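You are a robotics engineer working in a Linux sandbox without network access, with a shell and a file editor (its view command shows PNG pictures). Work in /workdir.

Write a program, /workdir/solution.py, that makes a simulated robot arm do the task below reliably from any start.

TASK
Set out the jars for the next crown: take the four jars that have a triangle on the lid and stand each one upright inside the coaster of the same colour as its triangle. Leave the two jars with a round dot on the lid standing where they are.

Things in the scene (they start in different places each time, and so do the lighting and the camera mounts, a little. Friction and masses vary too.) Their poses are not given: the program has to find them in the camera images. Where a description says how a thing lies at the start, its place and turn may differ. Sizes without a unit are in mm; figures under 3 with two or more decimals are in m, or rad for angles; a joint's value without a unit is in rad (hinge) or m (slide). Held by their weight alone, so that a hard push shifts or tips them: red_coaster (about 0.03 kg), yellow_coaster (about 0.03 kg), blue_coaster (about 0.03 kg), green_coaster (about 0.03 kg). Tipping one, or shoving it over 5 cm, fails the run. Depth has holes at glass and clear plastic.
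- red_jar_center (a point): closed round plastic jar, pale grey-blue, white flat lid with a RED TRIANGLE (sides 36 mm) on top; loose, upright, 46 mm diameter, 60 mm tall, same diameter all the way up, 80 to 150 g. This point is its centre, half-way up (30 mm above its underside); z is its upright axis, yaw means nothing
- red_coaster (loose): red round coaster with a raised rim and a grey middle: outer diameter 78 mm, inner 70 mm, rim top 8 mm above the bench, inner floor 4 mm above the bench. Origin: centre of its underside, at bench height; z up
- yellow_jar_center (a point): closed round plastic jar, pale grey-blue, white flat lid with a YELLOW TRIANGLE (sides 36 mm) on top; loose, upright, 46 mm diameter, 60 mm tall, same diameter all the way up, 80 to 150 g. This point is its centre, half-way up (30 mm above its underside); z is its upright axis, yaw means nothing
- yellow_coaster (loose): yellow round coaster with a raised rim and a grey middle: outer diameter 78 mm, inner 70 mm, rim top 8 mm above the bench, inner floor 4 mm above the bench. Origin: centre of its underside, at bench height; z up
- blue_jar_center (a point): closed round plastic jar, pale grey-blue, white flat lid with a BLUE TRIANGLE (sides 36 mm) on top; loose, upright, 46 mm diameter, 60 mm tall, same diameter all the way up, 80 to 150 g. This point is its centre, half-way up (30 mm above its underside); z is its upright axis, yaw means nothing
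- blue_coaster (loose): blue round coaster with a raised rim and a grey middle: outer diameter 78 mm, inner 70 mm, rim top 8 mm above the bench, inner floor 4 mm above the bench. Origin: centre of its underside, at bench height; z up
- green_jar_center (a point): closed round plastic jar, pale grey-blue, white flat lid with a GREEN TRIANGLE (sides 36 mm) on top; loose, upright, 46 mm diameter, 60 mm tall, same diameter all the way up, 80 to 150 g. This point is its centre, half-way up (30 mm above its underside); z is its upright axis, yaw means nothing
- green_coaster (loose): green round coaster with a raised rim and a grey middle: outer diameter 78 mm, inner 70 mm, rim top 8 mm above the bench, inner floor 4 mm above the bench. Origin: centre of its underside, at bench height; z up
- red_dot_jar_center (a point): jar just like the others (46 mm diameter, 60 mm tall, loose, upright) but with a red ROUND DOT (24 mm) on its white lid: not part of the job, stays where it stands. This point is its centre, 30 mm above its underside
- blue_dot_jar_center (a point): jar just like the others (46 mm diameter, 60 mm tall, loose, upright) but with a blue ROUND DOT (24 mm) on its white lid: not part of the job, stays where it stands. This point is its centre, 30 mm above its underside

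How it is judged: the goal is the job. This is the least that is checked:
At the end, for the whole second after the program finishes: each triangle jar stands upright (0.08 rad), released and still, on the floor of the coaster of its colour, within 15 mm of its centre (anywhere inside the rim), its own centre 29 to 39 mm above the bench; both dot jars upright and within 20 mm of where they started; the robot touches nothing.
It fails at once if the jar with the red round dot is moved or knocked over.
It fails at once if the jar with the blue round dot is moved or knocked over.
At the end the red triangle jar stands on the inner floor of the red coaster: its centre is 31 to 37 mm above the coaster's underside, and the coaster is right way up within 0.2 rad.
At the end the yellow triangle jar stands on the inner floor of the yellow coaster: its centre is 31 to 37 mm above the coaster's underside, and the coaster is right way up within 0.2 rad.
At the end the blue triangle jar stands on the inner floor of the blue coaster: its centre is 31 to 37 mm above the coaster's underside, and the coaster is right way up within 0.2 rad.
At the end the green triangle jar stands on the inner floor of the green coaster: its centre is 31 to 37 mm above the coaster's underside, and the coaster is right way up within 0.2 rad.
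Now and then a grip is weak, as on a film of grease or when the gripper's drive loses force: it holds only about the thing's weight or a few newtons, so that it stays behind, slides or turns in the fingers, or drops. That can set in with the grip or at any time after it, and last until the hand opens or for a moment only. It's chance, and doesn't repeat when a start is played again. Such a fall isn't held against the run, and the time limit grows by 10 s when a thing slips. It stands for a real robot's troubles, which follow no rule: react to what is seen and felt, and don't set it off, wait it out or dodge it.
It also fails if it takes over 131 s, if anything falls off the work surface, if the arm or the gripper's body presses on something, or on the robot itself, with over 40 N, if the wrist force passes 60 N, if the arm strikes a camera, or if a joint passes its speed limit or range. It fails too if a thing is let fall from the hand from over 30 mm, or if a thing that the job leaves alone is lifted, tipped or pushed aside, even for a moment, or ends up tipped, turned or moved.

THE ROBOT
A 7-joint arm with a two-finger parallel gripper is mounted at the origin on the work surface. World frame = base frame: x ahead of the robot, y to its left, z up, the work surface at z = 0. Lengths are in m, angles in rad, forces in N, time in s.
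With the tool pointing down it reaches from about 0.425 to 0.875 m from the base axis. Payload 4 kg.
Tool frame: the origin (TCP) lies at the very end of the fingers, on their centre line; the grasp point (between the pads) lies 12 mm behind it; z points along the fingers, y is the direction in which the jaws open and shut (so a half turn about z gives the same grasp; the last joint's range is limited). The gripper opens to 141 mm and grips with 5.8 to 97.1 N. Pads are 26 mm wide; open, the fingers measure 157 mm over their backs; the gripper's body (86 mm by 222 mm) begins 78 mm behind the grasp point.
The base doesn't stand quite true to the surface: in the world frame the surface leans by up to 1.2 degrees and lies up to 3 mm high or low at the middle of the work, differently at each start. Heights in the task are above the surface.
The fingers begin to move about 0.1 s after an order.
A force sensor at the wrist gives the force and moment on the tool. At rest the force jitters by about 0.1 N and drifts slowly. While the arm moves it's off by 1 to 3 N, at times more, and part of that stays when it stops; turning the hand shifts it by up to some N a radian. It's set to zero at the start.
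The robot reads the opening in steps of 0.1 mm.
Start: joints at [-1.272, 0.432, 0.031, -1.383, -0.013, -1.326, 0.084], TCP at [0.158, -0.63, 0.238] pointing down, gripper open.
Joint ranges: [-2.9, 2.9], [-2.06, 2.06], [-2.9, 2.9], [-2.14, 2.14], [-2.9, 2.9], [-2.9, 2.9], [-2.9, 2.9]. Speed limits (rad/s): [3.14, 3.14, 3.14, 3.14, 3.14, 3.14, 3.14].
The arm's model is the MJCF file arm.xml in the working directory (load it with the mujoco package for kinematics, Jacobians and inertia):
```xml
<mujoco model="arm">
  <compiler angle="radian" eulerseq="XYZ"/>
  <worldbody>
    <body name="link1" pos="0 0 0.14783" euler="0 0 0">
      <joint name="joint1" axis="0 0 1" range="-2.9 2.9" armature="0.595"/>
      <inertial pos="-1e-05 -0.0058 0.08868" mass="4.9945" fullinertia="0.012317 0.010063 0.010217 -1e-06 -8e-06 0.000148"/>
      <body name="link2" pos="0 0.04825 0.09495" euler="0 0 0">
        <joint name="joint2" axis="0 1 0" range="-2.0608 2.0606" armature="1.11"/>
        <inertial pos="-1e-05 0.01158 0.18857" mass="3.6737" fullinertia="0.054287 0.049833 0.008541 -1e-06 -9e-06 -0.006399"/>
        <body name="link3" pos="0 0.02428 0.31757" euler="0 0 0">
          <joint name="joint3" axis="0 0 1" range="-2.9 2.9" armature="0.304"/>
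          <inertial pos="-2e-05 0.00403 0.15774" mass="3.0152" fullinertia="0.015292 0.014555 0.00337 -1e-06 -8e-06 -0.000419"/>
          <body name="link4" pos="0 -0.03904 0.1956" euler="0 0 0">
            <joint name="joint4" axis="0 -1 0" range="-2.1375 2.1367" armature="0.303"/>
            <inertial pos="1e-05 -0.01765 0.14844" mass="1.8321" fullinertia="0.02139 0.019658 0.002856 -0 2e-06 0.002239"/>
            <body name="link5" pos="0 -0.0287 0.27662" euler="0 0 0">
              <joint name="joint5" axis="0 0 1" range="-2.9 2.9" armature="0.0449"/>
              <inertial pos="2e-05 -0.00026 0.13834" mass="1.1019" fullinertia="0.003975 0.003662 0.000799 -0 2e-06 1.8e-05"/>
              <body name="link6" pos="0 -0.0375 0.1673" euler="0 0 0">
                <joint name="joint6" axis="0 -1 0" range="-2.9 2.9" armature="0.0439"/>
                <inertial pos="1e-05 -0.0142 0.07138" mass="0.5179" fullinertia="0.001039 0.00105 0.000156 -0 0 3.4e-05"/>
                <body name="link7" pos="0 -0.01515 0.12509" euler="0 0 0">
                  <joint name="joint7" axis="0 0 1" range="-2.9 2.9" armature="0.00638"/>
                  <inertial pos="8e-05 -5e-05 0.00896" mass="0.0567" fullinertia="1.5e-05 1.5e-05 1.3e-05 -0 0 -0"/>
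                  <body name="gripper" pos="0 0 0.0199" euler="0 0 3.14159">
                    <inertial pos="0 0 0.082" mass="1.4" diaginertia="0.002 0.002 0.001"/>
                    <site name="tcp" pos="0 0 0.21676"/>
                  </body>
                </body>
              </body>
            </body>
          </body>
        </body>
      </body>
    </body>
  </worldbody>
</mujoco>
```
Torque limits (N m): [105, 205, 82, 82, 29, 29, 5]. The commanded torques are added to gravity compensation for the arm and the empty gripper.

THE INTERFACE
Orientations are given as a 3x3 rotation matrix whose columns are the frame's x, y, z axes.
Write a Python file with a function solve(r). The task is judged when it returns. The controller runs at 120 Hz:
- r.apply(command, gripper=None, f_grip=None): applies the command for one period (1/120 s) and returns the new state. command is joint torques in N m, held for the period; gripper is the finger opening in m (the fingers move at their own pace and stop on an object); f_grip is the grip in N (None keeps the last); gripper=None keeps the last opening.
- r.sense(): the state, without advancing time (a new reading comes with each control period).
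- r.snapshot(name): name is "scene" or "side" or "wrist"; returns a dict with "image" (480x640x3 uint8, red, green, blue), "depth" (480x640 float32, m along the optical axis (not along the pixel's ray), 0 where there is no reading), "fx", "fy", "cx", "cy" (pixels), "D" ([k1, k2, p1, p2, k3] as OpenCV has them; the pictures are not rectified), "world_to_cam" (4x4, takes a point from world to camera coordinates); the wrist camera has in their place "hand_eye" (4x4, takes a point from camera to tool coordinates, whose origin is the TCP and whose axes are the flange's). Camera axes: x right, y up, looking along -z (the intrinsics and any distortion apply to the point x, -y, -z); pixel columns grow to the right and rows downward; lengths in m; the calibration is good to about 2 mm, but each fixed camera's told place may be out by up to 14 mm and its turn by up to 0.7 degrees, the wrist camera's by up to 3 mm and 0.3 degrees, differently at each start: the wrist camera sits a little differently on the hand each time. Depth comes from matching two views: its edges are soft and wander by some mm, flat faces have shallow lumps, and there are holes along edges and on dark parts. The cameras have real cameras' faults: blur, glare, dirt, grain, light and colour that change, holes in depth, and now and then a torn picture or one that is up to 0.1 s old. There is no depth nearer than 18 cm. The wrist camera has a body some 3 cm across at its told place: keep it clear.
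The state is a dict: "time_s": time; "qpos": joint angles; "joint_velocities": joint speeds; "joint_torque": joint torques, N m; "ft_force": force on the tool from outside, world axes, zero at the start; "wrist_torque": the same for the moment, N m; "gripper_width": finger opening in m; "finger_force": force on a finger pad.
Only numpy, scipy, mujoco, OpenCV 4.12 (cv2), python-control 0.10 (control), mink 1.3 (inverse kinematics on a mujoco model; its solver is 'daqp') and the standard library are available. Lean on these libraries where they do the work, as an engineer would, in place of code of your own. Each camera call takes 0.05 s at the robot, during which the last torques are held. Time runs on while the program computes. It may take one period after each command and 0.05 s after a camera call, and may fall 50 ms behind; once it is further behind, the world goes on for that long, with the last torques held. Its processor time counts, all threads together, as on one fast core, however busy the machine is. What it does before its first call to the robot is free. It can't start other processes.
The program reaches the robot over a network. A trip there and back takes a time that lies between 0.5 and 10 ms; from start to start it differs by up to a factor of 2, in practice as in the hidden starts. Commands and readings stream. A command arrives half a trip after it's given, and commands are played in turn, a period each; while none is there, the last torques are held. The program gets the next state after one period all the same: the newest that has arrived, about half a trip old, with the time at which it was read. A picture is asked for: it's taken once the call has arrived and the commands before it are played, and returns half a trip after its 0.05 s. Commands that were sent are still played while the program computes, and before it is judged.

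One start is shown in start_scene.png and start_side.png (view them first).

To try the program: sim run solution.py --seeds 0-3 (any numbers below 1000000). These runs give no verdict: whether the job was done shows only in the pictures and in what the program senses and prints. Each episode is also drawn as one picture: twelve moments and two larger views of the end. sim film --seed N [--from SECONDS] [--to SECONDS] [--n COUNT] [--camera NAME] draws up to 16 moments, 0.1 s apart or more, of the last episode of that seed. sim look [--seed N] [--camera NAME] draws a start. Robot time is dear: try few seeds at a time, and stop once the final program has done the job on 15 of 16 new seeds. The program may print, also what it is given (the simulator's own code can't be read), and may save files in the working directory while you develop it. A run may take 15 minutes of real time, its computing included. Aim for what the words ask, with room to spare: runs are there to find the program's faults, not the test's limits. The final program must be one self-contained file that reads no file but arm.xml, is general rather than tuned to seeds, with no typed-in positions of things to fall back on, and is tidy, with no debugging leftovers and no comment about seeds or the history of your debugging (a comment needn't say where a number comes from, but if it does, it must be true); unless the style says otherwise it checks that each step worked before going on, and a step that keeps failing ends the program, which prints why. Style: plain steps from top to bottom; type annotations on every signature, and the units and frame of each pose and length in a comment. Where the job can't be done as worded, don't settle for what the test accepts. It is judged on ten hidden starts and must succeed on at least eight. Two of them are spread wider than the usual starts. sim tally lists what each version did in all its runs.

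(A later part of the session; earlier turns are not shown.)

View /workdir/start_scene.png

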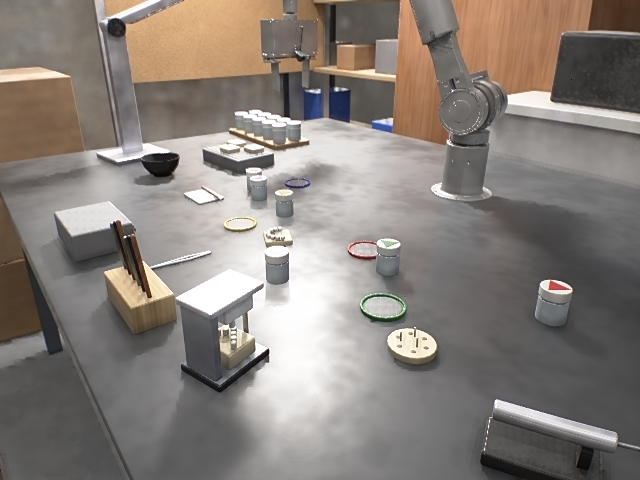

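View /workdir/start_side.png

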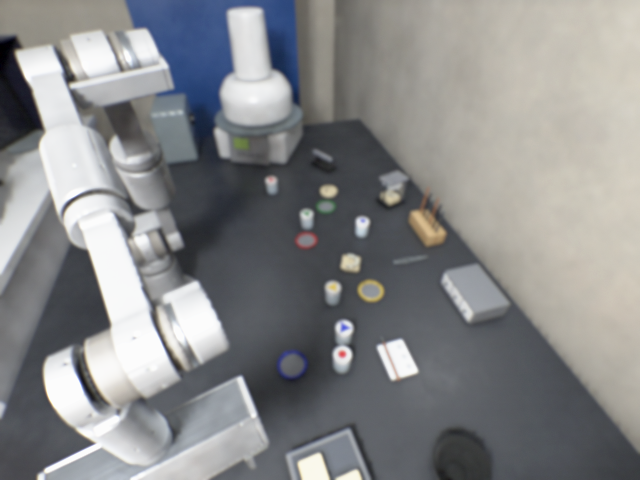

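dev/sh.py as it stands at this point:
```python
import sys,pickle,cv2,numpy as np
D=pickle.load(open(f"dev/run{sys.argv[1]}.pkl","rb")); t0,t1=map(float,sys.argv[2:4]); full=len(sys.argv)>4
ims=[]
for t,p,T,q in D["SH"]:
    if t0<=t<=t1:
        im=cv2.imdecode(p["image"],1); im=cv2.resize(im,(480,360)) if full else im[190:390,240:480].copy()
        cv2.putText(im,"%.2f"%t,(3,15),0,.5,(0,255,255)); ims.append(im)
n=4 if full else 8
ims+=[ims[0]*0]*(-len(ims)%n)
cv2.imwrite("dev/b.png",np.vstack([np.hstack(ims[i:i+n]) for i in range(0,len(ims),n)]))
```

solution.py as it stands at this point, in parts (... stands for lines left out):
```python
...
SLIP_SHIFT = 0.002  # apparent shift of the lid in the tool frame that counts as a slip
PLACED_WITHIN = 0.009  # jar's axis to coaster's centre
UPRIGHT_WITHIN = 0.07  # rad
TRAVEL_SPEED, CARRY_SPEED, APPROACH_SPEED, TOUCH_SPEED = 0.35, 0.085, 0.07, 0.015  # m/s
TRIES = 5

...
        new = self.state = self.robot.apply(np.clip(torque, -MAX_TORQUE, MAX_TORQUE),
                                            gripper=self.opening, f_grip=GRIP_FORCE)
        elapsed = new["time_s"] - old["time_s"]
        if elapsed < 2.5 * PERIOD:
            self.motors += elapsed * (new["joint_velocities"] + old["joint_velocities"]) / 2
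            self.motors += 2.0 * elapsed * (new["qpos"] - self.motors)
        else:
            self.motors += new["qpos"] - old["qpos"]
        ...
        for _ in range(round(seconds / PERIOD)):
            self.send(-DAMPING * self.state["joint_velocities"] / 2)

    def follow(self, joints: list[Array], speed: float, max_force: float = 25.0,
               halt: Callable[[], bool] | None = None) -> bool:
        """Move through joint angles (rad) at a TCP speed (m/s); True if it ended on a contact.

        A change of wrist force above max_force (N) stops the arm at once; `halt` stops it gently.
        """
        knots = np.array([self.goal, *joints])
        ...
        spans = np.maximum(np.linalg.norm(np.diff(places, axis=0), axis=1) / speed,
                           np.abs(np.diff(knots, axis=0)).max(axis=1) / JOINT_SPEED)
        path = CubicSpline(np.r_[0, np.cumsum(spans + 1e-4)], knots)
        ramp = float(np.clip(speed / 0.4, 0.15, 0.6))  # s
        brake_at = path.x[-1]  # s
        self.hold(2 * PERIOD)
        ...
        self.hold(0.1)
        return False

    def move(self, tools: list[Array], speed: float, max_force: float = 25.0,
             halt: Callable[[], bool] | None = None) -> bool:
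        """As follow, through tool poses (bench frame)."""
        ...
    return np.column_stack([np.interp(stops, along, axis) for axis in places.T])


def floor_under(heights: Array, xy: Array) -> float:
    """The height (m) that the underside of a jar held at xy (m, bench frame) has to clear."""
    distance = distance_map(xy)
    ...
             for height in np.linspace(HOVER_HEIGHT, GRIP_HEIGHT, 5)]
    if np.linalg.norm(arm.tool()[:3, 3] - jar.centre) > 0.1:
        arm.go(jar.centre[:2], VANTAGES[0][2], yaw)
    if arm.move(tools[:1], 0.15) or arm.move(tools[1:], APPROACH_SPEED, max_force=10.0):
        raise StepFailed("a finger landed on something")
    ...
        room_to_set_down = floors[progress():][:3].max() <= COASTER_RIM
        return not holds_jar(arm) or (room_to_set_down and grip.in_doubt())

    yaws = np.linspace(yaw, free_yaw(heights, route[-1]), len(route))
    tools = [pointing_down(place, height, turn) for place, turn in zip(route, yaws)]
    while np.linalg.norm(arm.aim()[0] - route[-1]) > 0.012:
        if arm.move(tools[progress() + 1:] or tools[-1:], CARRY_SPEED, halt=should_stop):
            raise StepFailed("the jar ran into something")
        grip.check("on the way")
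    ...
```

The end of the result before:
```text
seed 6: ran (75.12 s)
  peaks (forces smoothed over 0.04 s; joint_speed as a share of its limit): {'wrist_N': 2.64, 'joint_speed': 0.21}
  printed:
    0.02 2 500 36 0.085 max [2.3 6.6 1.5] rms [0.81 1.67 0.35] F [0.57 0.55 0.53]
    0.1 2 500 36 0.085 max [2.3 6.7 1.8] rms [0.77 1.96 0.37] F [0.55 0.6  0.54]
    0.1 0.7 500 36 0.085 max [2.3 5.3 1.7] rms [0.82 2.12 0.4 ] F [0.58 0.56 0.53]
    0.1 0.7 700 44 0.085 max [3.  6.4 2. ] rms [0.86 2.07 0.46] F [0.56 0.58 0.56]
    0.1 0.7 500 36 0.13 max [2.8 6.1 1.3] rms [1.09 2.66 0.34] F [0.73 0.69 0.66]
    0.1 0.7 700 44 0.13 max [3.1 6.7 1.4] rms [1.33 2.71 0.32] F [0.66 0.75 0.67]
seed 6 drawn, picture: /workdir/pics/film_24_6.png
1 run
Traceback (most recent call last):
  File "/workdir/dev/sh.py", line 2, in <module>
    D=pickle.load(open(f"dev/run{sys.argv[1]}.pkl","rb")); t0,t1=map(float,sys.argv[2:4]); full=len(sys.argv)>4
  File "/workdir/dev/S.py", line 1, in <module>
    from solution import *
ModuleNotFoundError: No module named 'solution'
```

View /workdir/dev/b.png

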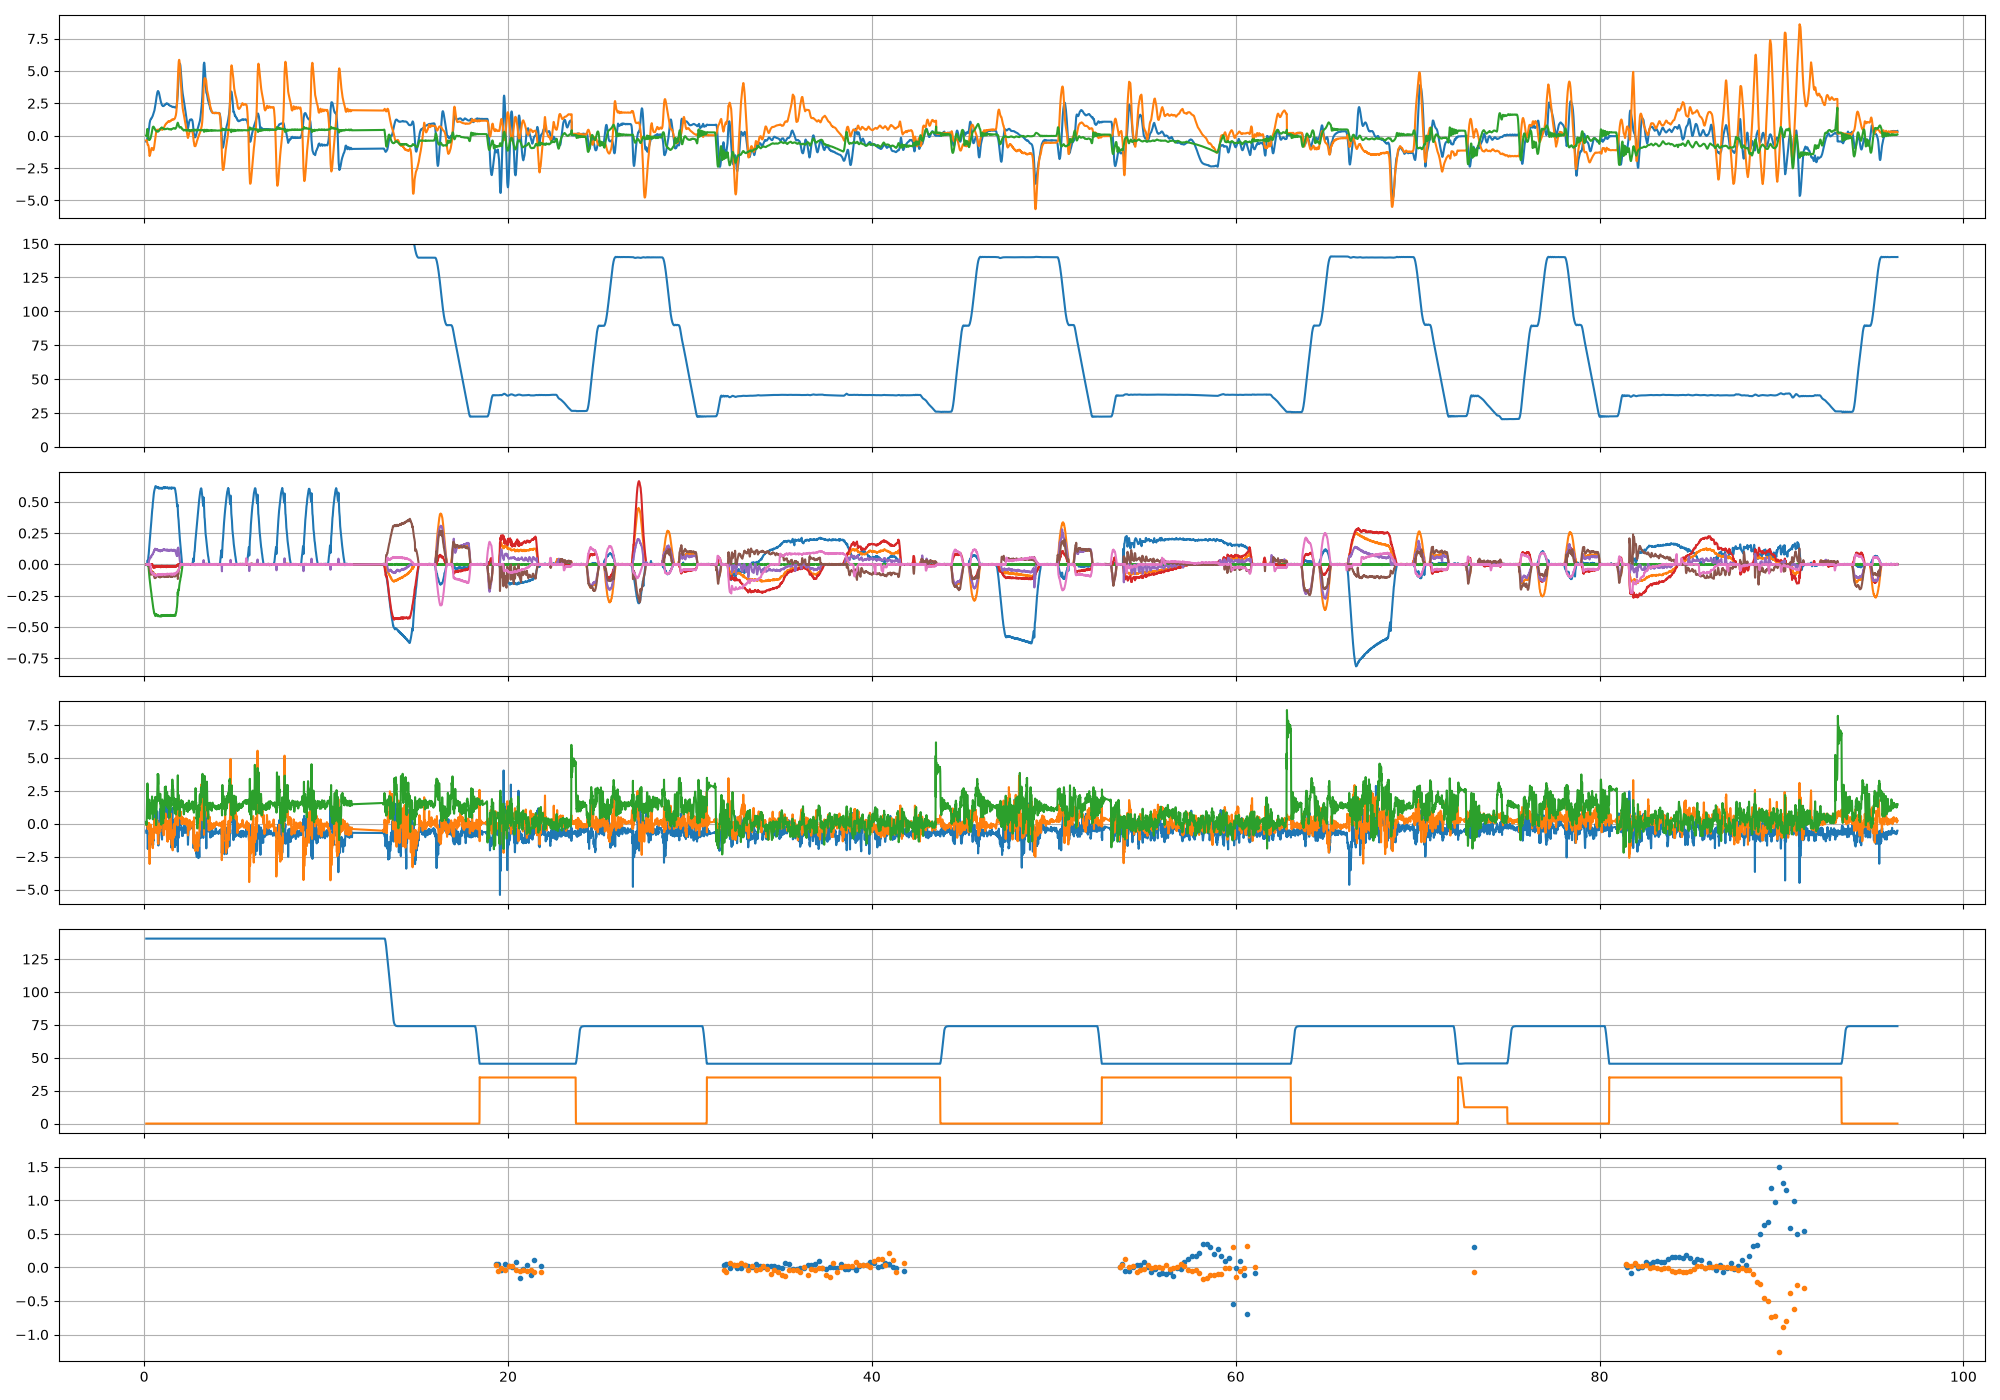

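```bash
cd /workdir; export PYTHONPATH=$PYTHONPATH:.:dev; python dev/sh.py 7 88 91.5; python - <<'E'
s=open("solution.py").read()
def rep(a,b):
    global s
    assert s.count(a)==1,(s.count(a),a)
    s=s.replace(a,b)
rep("if elapsed < 2.5 * PERIOD:","if elapsed < 0.1:")
rep("self.motors += 2.0 * elapsed *","self.motors += 1.0 * elapsed *")
rep("[36, 70,","[38, 70,")
rep("TRAVEL_SPEED, CARRY_SPEED, APPROACH_SPEED, TOUCH_SPEED = 0.35, 0.085, 0.07, 0.015  # m/s","TRAVEL_SPEED, CARRY_SPEED, CAREFUL_SPEED, TOUCH_SPEED = 0.35, 0.13, 0.07, 0.015  # m/s")
s=s.replace("APPROACH_SPEED","CAREFUL_SPEED")
rep("def follow(self, joints: list[Array], speed: float,","def follow(self, joints: list[Array], speed: float | Array,")
rep("def move(self, tools: list[Array], speed: float,","def move(self, tools: list[Array], speed: float | Array,")
rep('''        A change of wrist force above''','''        The speed is one for the whole way or one for each leg.
        A change of wrist force above''')
rep("np.clip(speed / 0.4, 0.15, 0.6)","np.clip(np.mean(speed) / 0.4, 0.15, 0.6)")
rep('''        if arm.move(tools[progress() + 1:] or tools[-1:], CARRY_SPEED, halt=should_stop):''','''        ahead = min(progress() + 1, len(route) - 1)
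        if arm.move(tools[ahead:], speeds[ahead:], halt=should_stop):''')
rep('''    yaws = np.linspace(yaw''','''    speeds = route_speeds(heights, route)
    yaws = np.linspace(yaw''')
rep('''def floor_under(''','''def route_speeds(heights: Array, route: Array) -> Array:
    """Speeds (m/s) along a route (m, bench frame): slow where a dropped jar could shove a thing."""
    close = clearance(heights > 0.004)[cell_of(route)] < JAR_RADIUS + 0.01
    close[-1] = True
    close_ahead = np.array([close[i:i + 4].any() for i in range(len(route))])
    return ndimage.uniform_filter1d(np.where(close_ahead, CAREFUL_SPEED, CARRY_SPEED), 3)


def floor_under(''')
open("solution.py","w").write(s)
E
cat solution.py; awk 'length>100{print FILENAME": "FNR}' solution.py
```

View /workdir/dev/b.png

```text
"""Stand each jar with a triangle on its lid in the coaster of the triangle's colour.

The wrist camera surveys the bench. Then each jar is looked at closely, gripped, carried low along
a free route with the camera watching its lid, set down by feel, and looked at again.

Units are m, rad, s and N. A pose is a 4x4 matrix. The frames are:
  world  the robot's base frame
  bench  the world frame, tilted and raised so that z = 0 is the measured work surface
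  tool   origin at the finger tips (TCP), z along the fingers, y along the jaws' travel
"""
from __future__ import annotations

from dataclasses import dataclass
from functools import lru_cache
from typing import Any, Callable

import cv2
import mink
import mujoco
import numpy as np
from scipy import ndimage
from scipy.interpolate import CubicSpline
from scipy.optimize import least_squares
from scipy.sparse import coo_array
from scipy.sparse.csgraph import dijkstra
from scipy.spatial.transform import Rotation

Array = np.ndarray

# The things (m).
JAR_RADIUS = 0.023
JAR_HEIGHT = 0.060
COASTER_FLOOR = 0.004  # above the bench
COASTER_RIM = 0.008  # above the bench
RING_RADIUS = 0.036  # middle of a coaster's coloured ring
HUES = {"red": 0.0, "yellow": 0.85, "green": 2.15, "blue": -2.15}  # rad round the grey axis

# Handling (m unless stated; heights are of the TCP, bench frame).
SURVEY_HEIGHT = 0.34
# Sweeps about the base axis: radius, first and last bearing (rad). The later ones are spares.
SWEEPS = ((0.53, -0.87, 0.87), (0.66, 0.7, -0.7), (0.42, -0.95, 0.95))
# Where to look at a jar from, until it is seen: back (tool -x), aside, height.
VANTAGES = ((0.035, 0, 0.14), (0.035, 0.05, 0.17), (0.035, -0.05, 0.17), (0.09, 0, 0.3), (-0.04, 0, 0.3))
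HOVER_HEIGHT = 0.09
GRIP_HEIGHT = 0.022  # above the jar's underside
OPENING = 0.074
GRIP_FORCE = 35.0  # N
CARRY_GAP = 0.009  # between the jar's underside and whatever it passes over
SLIP_SHIFT = 0.002  # apparent shift of the lid in the tool frame that counts as a slip
PLACED_WITHIN = 0.009  # jar's axis to coaster's centre
UPRIGHT_WITHIN = 0.07  # rad
TRAVEL_SPEED, CARRY_SPEED, CAREFUL_SPEED, TOUCH_SPEED = 0.35, 0.13, 0.07, 0.015  # m/s
TRIES = 5

# Joint servo, one entry per joint.
PERIOD = 1 / 120  # s
STIFFNESS = np.array([500, 1400, 400, 550, 70, 70, 10.0])  # N m/rad
DAMPING = np.array([38, 70, 17, 19, 2.3, 2.3, 0.28])  # N m s/rad
DRY_FRICTION = np.array([1.7, 5.0, 0.9, 1.3, 0.48, 0.58, 0.14])  # N m, without load
LOAD_FRICTION = 0.12  # N m more for each N m of load
VISCOUS_FRICTION = np.array([2.2, 3.5, 1.3, 1.4, 0.58, 0.56, 0.4])  # N m s/rad
MAX_TORQUE = 0.5 * np.array([105, 205, 82, 82, 29, 29, 5.0])  # N m
JOINT_SPEED = 1.2  # rad/s
ELBOW_TURN = -0.6  # rad at joint 3; keeps joint 4 off its limit close to the base

# Height map (m, bench frame).
CELL = 0.005
MAP_ORIGIN = np.array([0.0, -0.9])
MAP_SHAPE = (200, 360)
CELL_XY = MAP_ORIGIN + CELL * np.moveaxis(np.indices(MAP_SHAPE), 0, -1)
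LOW_THING = 0.011  # anything lower is no more in the way than a coaster
TALL_THING = 0.09  # anything higher is in the way of the gripper's body


class StepFailed(Exception):
    """A step did not have the effect it should have had."""


# ---------------------------------------------------------------- geometry

def pose(position: Array, rotation: Array) -> Array:
    """The pose with this position (m) and 3x3 rotation, in the frame they are given in."""
    result = np.eye(4)
    result[:3, :3], result[:3, 3] = rotation, position
    return result


def transform(frame: Array, points: Array) -> Array:
    """Points (m) given in `frame`, in the frame that its pose is given in."""
    return points @ frame[:3, :3].T + frame[:3, 3]


def heading(angle: float) -> Array:
    """The level unit vector at `angle` (rad) from the x axis."""
    return np.array([np.cos(angle), np.sin(angle)])


def bearing(xy: Array) -> float:
    """The angle (rad) of a level vector from the x axis."""
    return float(np.arctan2(xy[1], xy[0]))


def pointing_down(xy: Array, height: float, yaw: float) -> Array:
    """Tool pose (bench frame): TCP at xy and height (m), tool x axis at yaw (rad)."""
    c, s = heading(yaw)
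    return pose(np.append(xy, height), np.array([[c, s, 0], [s, -c, 0], [0, 0, -1.0]]))


def fit_plane(points: Array) -> Array:
    """Fit z = a x + b y + c to the bench among points (m, any nearly level frame): (a, b, c)."""
    terms = np.c_[points[:, :2], np.ones(len(points))]
    plane = np.zeros(3)
    for tolerance in (0.03, 0.012, 0.005, 0.003, 0.002):  # m
        near = np.abs(points[:, 2] - terms @ plane) < tolerance
        if near.sum() < 100:
            raise StepFailed("the depth picture does not show the bench")
        plane = np.linalg.lstsq(terms[near], points[near, 2], rcond=None)[0]
    return plane


# ---------------------------------------------------------------- arm

def smooth_ramp(x: float) -> Array:
    """Distance, speed and acceleration of a ramp from speed 0 at x = 0 to speed 1 at x = 1."""
    c = min(max(x, 0.0), 1.0)
    return np.array([c**3 - c**4 / 2 + max(x - 1, 0), 3 * c**2 - 2 * c**3, 6 * c - 6 * c**2])


class Arm:
    """Torque servo and tool motions. Poses passed in and out are in the bench frame."""

    def __init__(self, robot: Any) -> None:
        self.robot = robot
        self.model = mujoco.MjModel.from_xml_path("arm.xml")
        self.data = mujoco.MjData(self.model)
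        self.config = mink.Configuration(self.model)
        self.reach = mink.FrameTask("tcp", "site", position_cost=1.0, orientation_cost=0.5)
        self.elbow = mink.PostureTask(self.model, cost=0.01 * np.eye(7)[2])
        self.elbow.set_target(ELBOW_TURN * np.eye(7)[2])
        self.limits = [mink.ConfigurationLimit(self.model, min_distance_from_limits=0.05)]
        self.bench = np.eye(4)  # pose of the bench frame in the world frame
        self.state = robot.sense()
        self.goal = self.state["qpos"].copy()  # rad, the joint angles being held
        self.motors = self.goal.copy()  # rad, estimated on the motor side of the gears' play
        self.force = np.zeros(3)  # N, world frame, smoothed wrist force
        self.opening = self.state["gripper_width"]  # m, as ordered

    def tool(self, joints: Array | None = None) -> Array:
        """Tool pose (bench frame) at the given joint angles (rad), or else at the measured ones."""
        self.data.qpos[:] = self.state["qpos"] if joints is None else joints
        mujoco.mj_kinematics(self.model, self.data)
        site = self.data.site("tcp")
        return np.linalg.inv(self.bench) @ pose(site.xpos, site.xmat.reshape(3, 3))

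    def aim(self) -> tuple[Array, float, float]:
        """The place being held: TCP xy and height (m) and tool yaw (rad), bench frame."""
        tool = self.tool(self.goal)
        return tool[:2, 3], float(tool[2, 3]), bearing(tool[:2, 0])

    def joints_for(self, tool: Array, near: Array) -> Array:
        """Joint angles (rad), close to `near`, that give the tool pose (bench frame)."""
        self.config.update(near)
        self.reach.set_target(mink.SE3.from_matrix(self.bench @ tool))
        for _ in range(40):
            step = mink.solve_ik(self.config, [self.reach, self.elbow], 1.0, "daqp",
                                 damping=1e-6, limits=self.limits)
            self.config.integrate_inplace(step / max(1.0, 3 * np.abs(step).max()), 1.0)
            if np.abs(step).max() < 1e-3:
                break
        if np.abs(self.reach.compute_error(self.config)).max() > 1e-3:
            raise StepFailed(f"the point {tool[:3, 3].round(3)} m is out of reach")
        return self.config.q.copy()

    def send(self, torque: Array) -> None:
        """Apply joint torques (N m) for one period and update the estimates."""
        old = self.state
        new = self.state = self.robot.apply(np.clip(torque, -MAX_TORQUE, MAX_TORQUE),
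                                            gripper=self.opening, f_grip=GRIP_FORCE)
        elapsed = new["time_s"] - old["time_s"]
        if elapsed < 0.1:
            self.motors += elapsed * (new["joint_velocities"] + old["joint_velocities"]) / 2
            self.motors += 1.0 * elapsed * (new["qpos"] - self.motors)
        else:
            self.motors += new["qpos"] - old["qpos"]
        self.force += 0.35 * (new["ft_force"] - self.force)

    def rigid_torque(self, speed: Array, acceleration: Array) -> Array:
        """The model's torques (N m) at self.goal for a speed (rad/s) and acceleration (rad/s^2)."""
        self.data.qpos[:], self.data.qvel[:], self.data.qacc[:] = self.goal, speed, acceleration
        mujoco.mj_inverse(self.model, self.data)
        return self.data.qfrc_inverse.copy()

    def servo(self, speed: Array, acceleration: Array) -> None:
        """Track self.goal for one period, at a joint speed (rad/s) and acceleration (rad/s^2)."""
        error = self.goal - self.motors
        weight = self.rigid_torque(np.zeros(7), np.zeros(7))  # the robot compensates this itself
        inertial = self.rigid_torque(speed, acceleration) - weight
        direction = np.tanh((speed + 0.03 * acceleration + 2.0 * error) / 0.012)
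        friction = ((DRY_FRICTION + LOAD_FRICTION * np.abs(weight)) * direction
                    + VISCOUS_FRICTION * speed)
        self.send(inertial + friction + STIFFNESS * error
                  + DAMPING * (speed - self.state["joint_velocities"]))

    def hold(self, seconds: float) -> None:
        """Servo on the spot."""
        for _ in range(round(seconds / PERIOD)):
            self.servo(np.zeros(7), np.zeros(7))

    def rest(self, seconds: float = 2 * PERIOD) -> None:
        """Leave the arm to its joint friction, which holds it still while the program computes."""
        for _ in range(round(seconds / PERIOD)):
            self.send(-DAMPING * self.state["joint_velocities"] / 2)

    def follow(self, joints: list[Array], speed: float | Array, max_force: float = 25.0,
               halt: Callable[[], bool] | None = None) -> bool:
        """Move through joint angles (rad) at a TCP speed (m/s); True if it ended on a contact.

        The speed is one for the whole way or one for each leg.
        A change of wrist force above max_force (N) stops the arm at once; `halt` stops it gently.
        """
        knots = np.array([self.goal, *joints])
        places = np.array([self.tool(q)[:3, 3] for q in knots])
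        spans = np.maximum(np.linalg.norm(np.diff(places, axis=0), axis=1) / speed,
                           np.abs(np.diff(knots, axis=0)).max(axis=1) / JOINT_SPEED)
        path = CubicSpline(np.r_[0, np.cumsum(spans + 1e-4)], knots)
        ramp = float(np.clip(np.mean(speed) / 0.4, 0.15, 0.6))  # s
        brake_at = path.x[-1]  # s
        self.hold(2 * PERIOD)
        start, free_force = self.state["time_s"], self.force.copy()
        while (t := self.state["time_s"] - start) < brake_at + ramp:
            if np.linalg.norm(self.force - free_force) > max_force:
                self.goal = self.motors.copy()
                self.hold(0.1)
                return True
            along, rate, push = smooth_ramp(t / ramp) - smooth_ramp((t - brake_at) / ramp)
            along *= ramp
            self.goal = path(along)
            self.servo(path(along, 1) * rate,
                       path(along, 2) * rate**2 + path(along, 1) * push / ramp)
            if halt is not None and t < brake_at and halt():
                brake_at = min(brake_at, self.robot.sense()["time_s"] - start)
        self.goal = path(brake_at)
        self.hold(0.1)
        return False

    def move(self, tools: list[Array], speed: float | Array, max_force: float = 25.0,
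             halt: Callable[[], bool] | None = None) -> bool:
        """As follow, through tool poses (bench frame)."""
        self.rest()
        joints = [self.goal]
        for tool in tools:
            joints.append(self.joints_for(tool, joints[-1]))
        return self.follow(joints[1:], speed, max_force, halt)

    def sweep_to(self, xy: Array, height: float, yaw: float) -> list[Array]:
        """Poses sweeping about the base to point down at xy, height (m), yaw (rad); bench frame."""
        xy0, height0, yaw0 = self.aim()
        start = [np.hypot(*xy0), bearing(xy0), height0, bearing(heading(yaw0 - bearing(xy0)))]
        end = [np.hypot(*xy), bearing(xy), height, bearing(heading(yaw - bearing(xy)))]
        tools = [pointing_down(radius * heading(angle), z, angle + turn)
                 for radius, angle, z, turn in np.linspace(start, end, 7)]
        lean = Rotation.from_matrix(tools[0][:3, :3].T @ self.tool(self.goal)[:3, :3]).as_rotvec()
        return [tool @ pose(np.zeros(3), Rotation.from_rotvec(left * lean).as_matrix())
                for tool, left in zip(tools, np.linspace(1, 0, 7))][1:]

    def go(self, xy: Array, height: float, yaw: float, speed: float = TRAVEL_SPEED) -> None:
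        """Move through free space to xy, height (m) and yaw (rad), bench frame."""
        if self.move(self.sweep_to(xy, height, yaw), speed):
            raise StepFailed("the hand ran into something")

    def lower(self, height: float, speed: float, max_force: float) -> bool:
        """Go straight down to a height (m, bench frame); True if a force (N) stopped it sooner."""
        xy, _, yaw = self.aim()
        return self.move(self.sweep_to(xy, height, yaw), speed, max_force)

    def set_fingers(self, opening: float) -> float:
        """Order an opening (m), wait for the fingers to stop, and return the opening reached."""
        self.opening = opening
        self.hold(0.2)
        for _ in range(20):
            before = self.state["gripper_width"]
            self.hold(0.1)
            if abs(self.state["gripper_width"] - before) < 0.0005:
                break
        return self.state["gripper_width"]


# ---------------------------------------------------------------- pictures

@lru_cache(maxsize=3)
def pixel_rays(fx: float, fy: float, cx: float, cy: float, distortion: tuple[float, ...]) -> Array:
    """For each pixel, the point (m, camera frame) that it shows at a depth of 1 m."""
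    pixels = np.indices((480, 640), dtype=np.float32)[::-1].transpose(1, 2, 0).reshape(-1, 1, 2)
    matrix = np.array([[fx, 0, cx], [0, fy, cy], [0, 0, 1]])
    flat = cv2.undistortPoints(pixels, matrix, np.array(distortion)).reshape(480, 640, 2)
    return np.dstack([flat[..., 0], -flat[..., 1], -np.ones((480, 640), np.float32)])


class View:
    """A picture, and the frame in which things are to be measured in it."""

    def __init__(self, shot: dict[str, Any], mount: Array) -> None:
        """`mount` is the pose, in the view's frame, of the tool (wrist camera) or the world."""
        self.shot = shot
        on_mount = shot["hand_eye"] if "hand_eye" in shot else np.linalg.inv(shot["world_to_cam"])
        self.camera = mount @ on_mount  # pose in the view's frame

    def points(self) -> Array:
        """The point (m, view's frame) of each pixel; NaN for holes and for the robot's fingers."""
< truncated lines 310-502 >
...IUS + 0.004] = COASTER_RIM
    return scene


def add_furniture(scene: Scene, view: View) -> None:
    """Add the tall things beyond the wrist camera's sweep from a fixed camera's view."""
    relief = view.relief()
    relief[relief[..., 2] > 0.3] = np.nan  # m; a hand at work passes below that
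    heights = height_map(relief)
    beyond = np.isnan(scene.clutter) & (distance_map(np.zeros(2)) > 0.75)  # m; not the arm itself
    tall = beyond & ndimage.binary_closing(heights > TALL_THING)
    scene.clutter[tall] = np.fmax(heights[tall], TALL_THING + 0.001)


def clearance(occupied: Array) -> Array:
    """The distance (m) from each map cell to the nearest occupied one."""
    if not occupied.any():
        return np.full(MAP_SHAPE, np.inf)
    return CELL * ndimage.distance_transform_edt(~occupied)


def free_yaw(heights: Array, xy: Array) -> float:
    """The tool yaw (rad) at xy (m, bench frame) that leaves fingers and hand the most room."""
    finger_room = clearance(heights > GRIP_HEIGHT - 0.010)
    hand_room = clearance(heights > TALL_THING)

    def merit(turn: float) -> float:
        jaws = heading(bearing(xy) + turn + np.pi / 2)
        fingers = finger_room[cell_of(xy + np.outer([-1, 1], jaws) * (OPENING / 2 + 0.008))].min()
        hand = hand_room[cell_of(xy + np.outer([-1, 0, 1], jaws) * 0.09)].min() - 0.035
        return min(fingers, hand, 0.04) - 0.004 * abs(turn)

    return bearing(xy) + max(np.linspace(-np.pi / 2, np.pi / 2, 13), key=merit)


def route_costs(scene: Scene, colour: str) -> Array:
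    """For each map cell, how much it counts against a route to carry the named jar over it."""
    heights = scene.heights(without=colour)
    low_things = (heights > 0.004) & (distance_map(scene.coasters[colour]) > 0.05)
    unseen = ndimage.binary_opening(np.isnan(scene.clutter), iterations=3)
    radius = distance_map(np.zeros(2))
    costs = 1.0 + 1000 * ((radius < 0.42) | (radius > 0.82))  # m, reach
    for occupied, keep_off, weight in ((low_things, 0.035, 6),  # distances in m
                                       (heights > LOW_THING, 0.04, 100),
                                       (heights > 0.04, 0.045, 300),
                                       (heights > TALL_THING, 0.125, 300),
                                       (unseen, 0.035, 30)):
        intrusion = np.clip(1 - (clearance(occupied) - keep_off) / 0.04, 0, None)
        costs += weight * (0.05 * intrusion**2 + (intrusion > 1))
    return costs


def plan_route(scene: Scene, colour: str) -> Array:
    """Places xy (m, bench frame) from a jar to its coaster, over bare bench as far as possible."""
    start, end = scene.jars[colour][:2], scene.coasters[colour]
    cost = route_costs(scene, colour)
    index = np.arange(cost.size).reshape(MAP_SHAPE)
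    pairs = [(index[:-1], index[1:], 1.0), (index[:, :-1], index[:, 1:], 1.0),
             (index[:-1, :-1], index[1:, 1:], 2**0.5), (index[:-1, 1:], index[1:, :-1], 2**0.5)]
    tails, heads, lengths = (np.concatenate(part) for part in zip(
        *[(a.ravel(), b.ravel(), np.full(a.size, length)) for a, b, length in pairs]))
    graph = coo_array((lengths * (cost.flat[tails] + cost.flat[heads]), (tails, heads)),
                      shape=(cost.size, cost.size))
    _, onward = dijkstra(graph, directed=False, indices=index[cell_of(end)], return_predecessors=True)
    cells = [index[cell_of(start)]]
    while onward[cells[-1]] >= 0:
        cells.append(onward[cells[-1]])
    places = np.vstack([[start] * 12, CELL_XY.reshape(-1, 2)[cells], [end] * 12])
    places = ndimage.gaussian_filter1d(places, 3.5, axis=0, mode="nearest")
    along = np.r_[0, np.cumsum(np.linalg.norm(np.diff(places, axis=0), axis=1))]
    stops = np.linspace(0, along[-1], 3 + int(along[-1] / 0.02))
    return np.column_stack([np.interp(stops, along, axis) for axis in places.T])


def route_speeds(heights: Array, route: Array) -> Array:
    """Speeds (m/s) along a route (m, bench frame): slow where a dropped jar could shove a thing."""
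    close = clearance(heights > 0.004)[cell_of(route)] < JAR_RADIUS + 0.01
    close[-1] = True
    close_ahead = np.array([close[i:i + 4].any() for i in range(len(route))])
    return ndimage.uniform_filter1d(np.where(close_ahead, CAREFUL_SPEED, CARRY_SPEED), 3)


def floor_under(heights: Array, xy: Array) -> float:
    """The height (m) that the underside of a jar held at xy (m, bench frame) has to clear."""
    distance = distance_map(xy)
    floor = max(heights[distance < JAR_RADIUS + 0.009].max(),
                heights[distance < JAR_RADIUS + 0.019].max() - GRIP_HEIGHT)
    return COASTER_RIM if floor < LOW_THING else floor + 0.02  # depth misses the tips of thin pins


# ---------------------------------------------------------------- the steps

def survey(arm: Arm) -> Scene:
    """Sweep the wrist camera over the bench, set the bench frame, and find everything on it."""
    overviews = [arm.robot.snapshot(name) for name in ("scene", "side")]
    radius, angle, _ = SWEEPS[0]
    first = pointing_down(radius * heading(angle), SURVEY_HEIGHT, angle)
    if arm.follow([arm.joints_for(first, arm.goal)], 0.2):
        raise StepFailed("the hand ran into something")
    shots = []
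    for sweep, (radius, start, end) in enumerate(SWEEPS):
        for angle in np.linspace(start, end, 7):
            if shots:
                arm.go(radius * heading(angle), SURVEY_HEIGHT, angle)
            shots.append((look(arm).shot, arm.state["qpos"]))
        if sweep == 0:
            cloud = [View(shot, arm.tool(joints)).points()[::6, ::6] for shot, joints in shots]
            a, b, c = fit_plane(np.reshape(cloud, (-1, 3)))
            arm.bench = pose(np.array([0, 0, c]), Rotation.from_rotvec([b, -a, 0]).as_matrix())
        scene = read_scene([View(shot, arm.tool(joints)) for shot, joints in shots])
        missing = ([f"{colour} jar" for colour in HUES if colour not in scene.jars]
                   + [f"{colour} coaster" for colour in HUES if colour not in scene.coasters])
        if not missing:
            for shot in overviews:
                add_furniture(scene, View(shot, np.linalg.inv(arm.bench)))
            return scene
    raise StepFailed("could not find the " + ", the ".join(missing))


def inspect(arm: Arm, scene: Scene, colour: str, yaw: float) -> Mark:
    """Measure a jar (bench frame) from close by at a tool yaw (rad), and its coaster if near."""
    for back, aside, height in VANTAGES:
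        arm.go(scene.jars[colour][:2] - back * heading(yaw) + aside * heading(yaw + np.pi / 2),
               height, yaw)
        views = [look(arm), look(arm)]
        marks = [mark for view in views for mark in find_marks(view, view.relief())
                 if mark.triangle and mark.colour == colour]
        if len(marks) == 2 and np.linalg.norm(marks[0].centre - marks[1].centre) < 0.002:
            lid = scene.jars[colour] = (marks[0].centre + marks[1].centre) / 2
            if np.linalg.norm(lid[:2] - scene.coasters[colour]) < 0.09:
                measure_coaster(scene, colour, views[1])
            return Mark(lid.copy(), colour, True, (marks[0].axis + marks[1].axis) / 2)
    raise StepFailed(f"the {colour} jar is not to be seen standing; it may have toppled")


def in_coaster(scene: Scene, jar: Mark) -> bool:
    """Whether a measured jar stands upright on the floor of its coaster, clear of the rim."""
    return bool(np.linalg.norm(jar.centre[:2] - scene.coasters[jar.colour]) < PLACED_WITHIN
                and abs(jar.centre[2] - JAR_HEIGHT - COASTER_FLOOR) < 0.003
                and np.hypot(*jar.axis[:2]) < UPRIGHT_WITHIN)


def measure_coaster(scene: Scene, colour: str, view: View) -> None:
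    """Update a coaster's place from a close view, if that shows enough of its ring."""
    xy, seen = find_rings(view, scene.coasters[colour], 0.05, [colour]).get(colour, (None, 0.0))
    if seen > 0.35:
        scene.coasters[colour] = xy


class Grip:
    """Watches a gripped jar, by the fingers' opening and by its mark in the wrist camera."""

    def __init__(self, arm: Arm, lid: Array) -> None:
        """`lid` is the lid's centre (m, bench frame) as measured before the fingers closed."""
        self.arm = arm
        self.lid = transform(np.linalg.inv(arm.tool()), lid)  # m, tool frame
        self.lid[1] = 0.0  # the jaws have centred it
        marks = [mark for mark in (self.see_mark() for _ in range(3)) if mark is not None]
        if not marks:
            raise StepFailed("the lid is not to be seen between the fingers")
        self.mark = np.median(marks, axis=0)  # m, tool frame; the hand hides a little of it
        self.lid[1] = self.mark[1]
        self.next_look = 0.0  # s
        self.went_weak = False

    def see_mark(self) -> Array | None:
        """Where (m, tool frame) the mark appears, on the plane in which the lid was gripped."""
        mark = read_mark(View(self.arm.robot.snapshot("wrist"), np.eye(4)), self.lid)
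        return None if mark is None else mark.centre

    def mark_moved(self) -> bool:
        """Whether a new picture fails to show the mark where it was when gripped."""
        mark = self.see_mark()
        return mark is None or bool(np.linalg.norm(mark - self.mark) > SLIP_SHIFT)

    def weak(self) -> bool:
        """Whether the fingers have lost their force, or the jar, at any time that this was asked."""
        if self.arm.state["finger_force"] < GRIP_FORCE / 2 or not holds_jar(self.arm):
            self.went_weak = True
        return self.went_weak

    def in_doubt(self) -> bool:
        """The quick check for a moving arm, which has to space its pictures to stay on its path."""
        if self.weak():
            return True
        if self.arm.state["time_s"] < self.next_look:
            return False
        self.next_look = self.arm.state["time_s"] + 0.2
        return self.mark_moved()

    def check(self, when: str) -> None:
        """Rest the arm, and raise unless the jar is held firmly and as it was gripped."""
        self.arm.rest()
        if self.mark_moved() and self.mark_moved():  # a single picture may be torn
            raise StepFailed(f"the jar slipped {when}")
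        if self.weak():
            raise StepFailed(f"the grip went weak {when}")


def holds_jar(arm: Arm) -> bool:
    """Whether the fingers stand one jar's width apart."""
    return abs(arm.state["gripper_width"] - 2 * JAR_RADIUS) < 0.004


def pick(arm: Arm, jar: Mark, yaw: float) -> Grip:
    """Grip a measured jar along its axis, at a tool yaw (rad)."""
    axis = jar.axis if np.hypot(*jar.axis[:2]) > UPRIGHT_WITHIN else np.array([0, 0, 1.0])
    lean = Rotation.from_rotvec(np.cross([0, 0, 1], axis)).as_matrix()
    tools = [pose(jar.centre + (height - JAR_HEIGHT) * axis, lean @ pointing_down(jar.centre[:2], 0, yaw)[:3, :3])
             for height in np.linspace(HOVER_HEIGHT, GRIP_HEIGHT, 5)]
    if np.linalg.norm(arm.tool()[:3, 3] - jar.centre) > 0.1:
        arm.go(jar.centre[:2], VANTAGES[0][2], yaw)
    if arm.move(tools[:1], 0.15) or arm.move(tools[1:], CAREFUL_SPEED, max_force=10.0):
        raise StepFailed("a finger landed on something")
    width = arm.set_fingers(0.03)
    if not holds_jar(arm):
        raise StepFailed(f"the fingers closed to {1000 * width:.0f} mm, which is not a jar")
    arm.rest()
    return Grip(arm, jar.centre)


def carry(arm: Arm, scene: Scene, colour: str, grip: Grip) -> None:
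    """Carry the gripped jar low until it hangs over the middle of its coaster."""
    heights = scene.heights(without=colour)
    route = plan_route(scene, colour)
    floors = np.array([floor_under(heights, xy) for xy in route])
    height = floors.max() + CARRY_GAP + GRIP_HEIGHT
    xy, _, yaw = arm.aim()
    arm.go(xy, height, yaw, CAREFUL_SPEED)
    grip.check("on lifting")

    def progress() -> int:
        return int(np.linalg.norm(route - arm.aim()[0], axis=1).argmin())

    def should_stop() -> bool:
        room_to_set_down = floors[progress():][:3].max() <= COASTER_RIM
        return not holds_jar(arm) or (room_to_set_down and grip.in_doubt())

    speeds = route_speeds(heights, route)
    yaws = np.linspace(yaw, free_yaw(heights, route[-1]), len(route))
    tools = [pointing_down(place, height, turn) for place, turn in zip(route, yaws)]
    while np.linalg.norm(arm.aim()[0] - route[-1]) > 0.012:
        ahead = min(progress() + 1, len(route) - 1)
        if arm.move(tools[ahead:], speeds[ahead:], halt=should_stop):
            raise StepFailed("the jar ran into something")
        grip.check("on the way")
    measure_coaster(scene, colour, look(arm))
    jar_offset = (arm.tool()[:3, :3] @ grip.lid)[:2]  # m, bench frame
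    arm.go(scene.coasters[colour] - jar_offset, height, arm.aim()[2], 0.03)


def put_down(arm: Arm, scene: Scene, colour: str) -> None:
    """Lower a jar in the fingers until it is felt to stand, let go, and rise clear of it."""
    xy, height, yaw = arm.aim()
    if holds_jar(arm):
        near = GRIP_HEIGHT + COASTER_RIM + CARRY_GAP
        if height < near + 0.005 or not arm.lower(near, 0.04, max_force=6.0):
            arm.lower(GRIP_HEIGHT - 0.003, TOUCH_SPEED, max_force=4.0)
    scene.jars[colour][:2] = xy
    if arm.set_fingers(OPENING) < OPENING - 0.005:
        raise StepFailed("the fingers do not open")
    arm.go(xy, max(height, HOVER_HEIGHT), yaw, 0.12)


def set_out(arm: Arm, scene: Scene, colour: str) -> None:
    """Stand one jar in its coaster, starting again from wherever it is after a mishap."""
    for _ in range(TRIES):
        yaw = free_yaw(scene.heights(without=colour), scene.jars[colour][:2])
        jar = inspect(arm, scene, colour, yaw)
        if in_coaster(scene, jar):
            return
        try:
            grip = pick(arm, jar, yaw)
            carry(arm, scene, colour, grip)
        except StepFailed as trouble:
            print(f"{colour}: {trouble}")
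        put_down(arm, scene, colour)
        at_coaster = np.linalg.norm(scene.jars[colour][:2] - scene.coasters[colour]) < 0.02
        if at_coaster and in_coaster(scene, inspect(arm, scene, colour, arm.aim()[2])):
            return
    raise StepFailed(f"the {colour} jar is not in its coaster after {TRIES} tries")


def solve(r: Any) -> None:
    """Survey the bench, then set out the four jars, the nearest first."""
    arm = Arm(r)
    try:
        scene = survey(arm)
        arm.opening = OPENING
        waiting = list(HUES)
        while waiting:
            here = arm.aim()[0]
            colour = min(waiting, key=lambda name: np.linalg.norm(scene.jars[name][:2] - here))
            set_out(arm, scene, colour)
            waiting.remove(colour)
            off = np.linalg.norm(scene.jars[colour][:2] - scene.coasters[colour])  # m
            print(f"{colour}: stands in its coaster, {1000 * off:.1f} mm from the centre")
    except StepFailed as trouble:
        print(f"Stopped: {trouble}")
    arm.rest(0.1)
solution.py: 43
solution.py: 407
solution.py: 428
solution.py: 565
solution.py: 678
solution.py: 710
```

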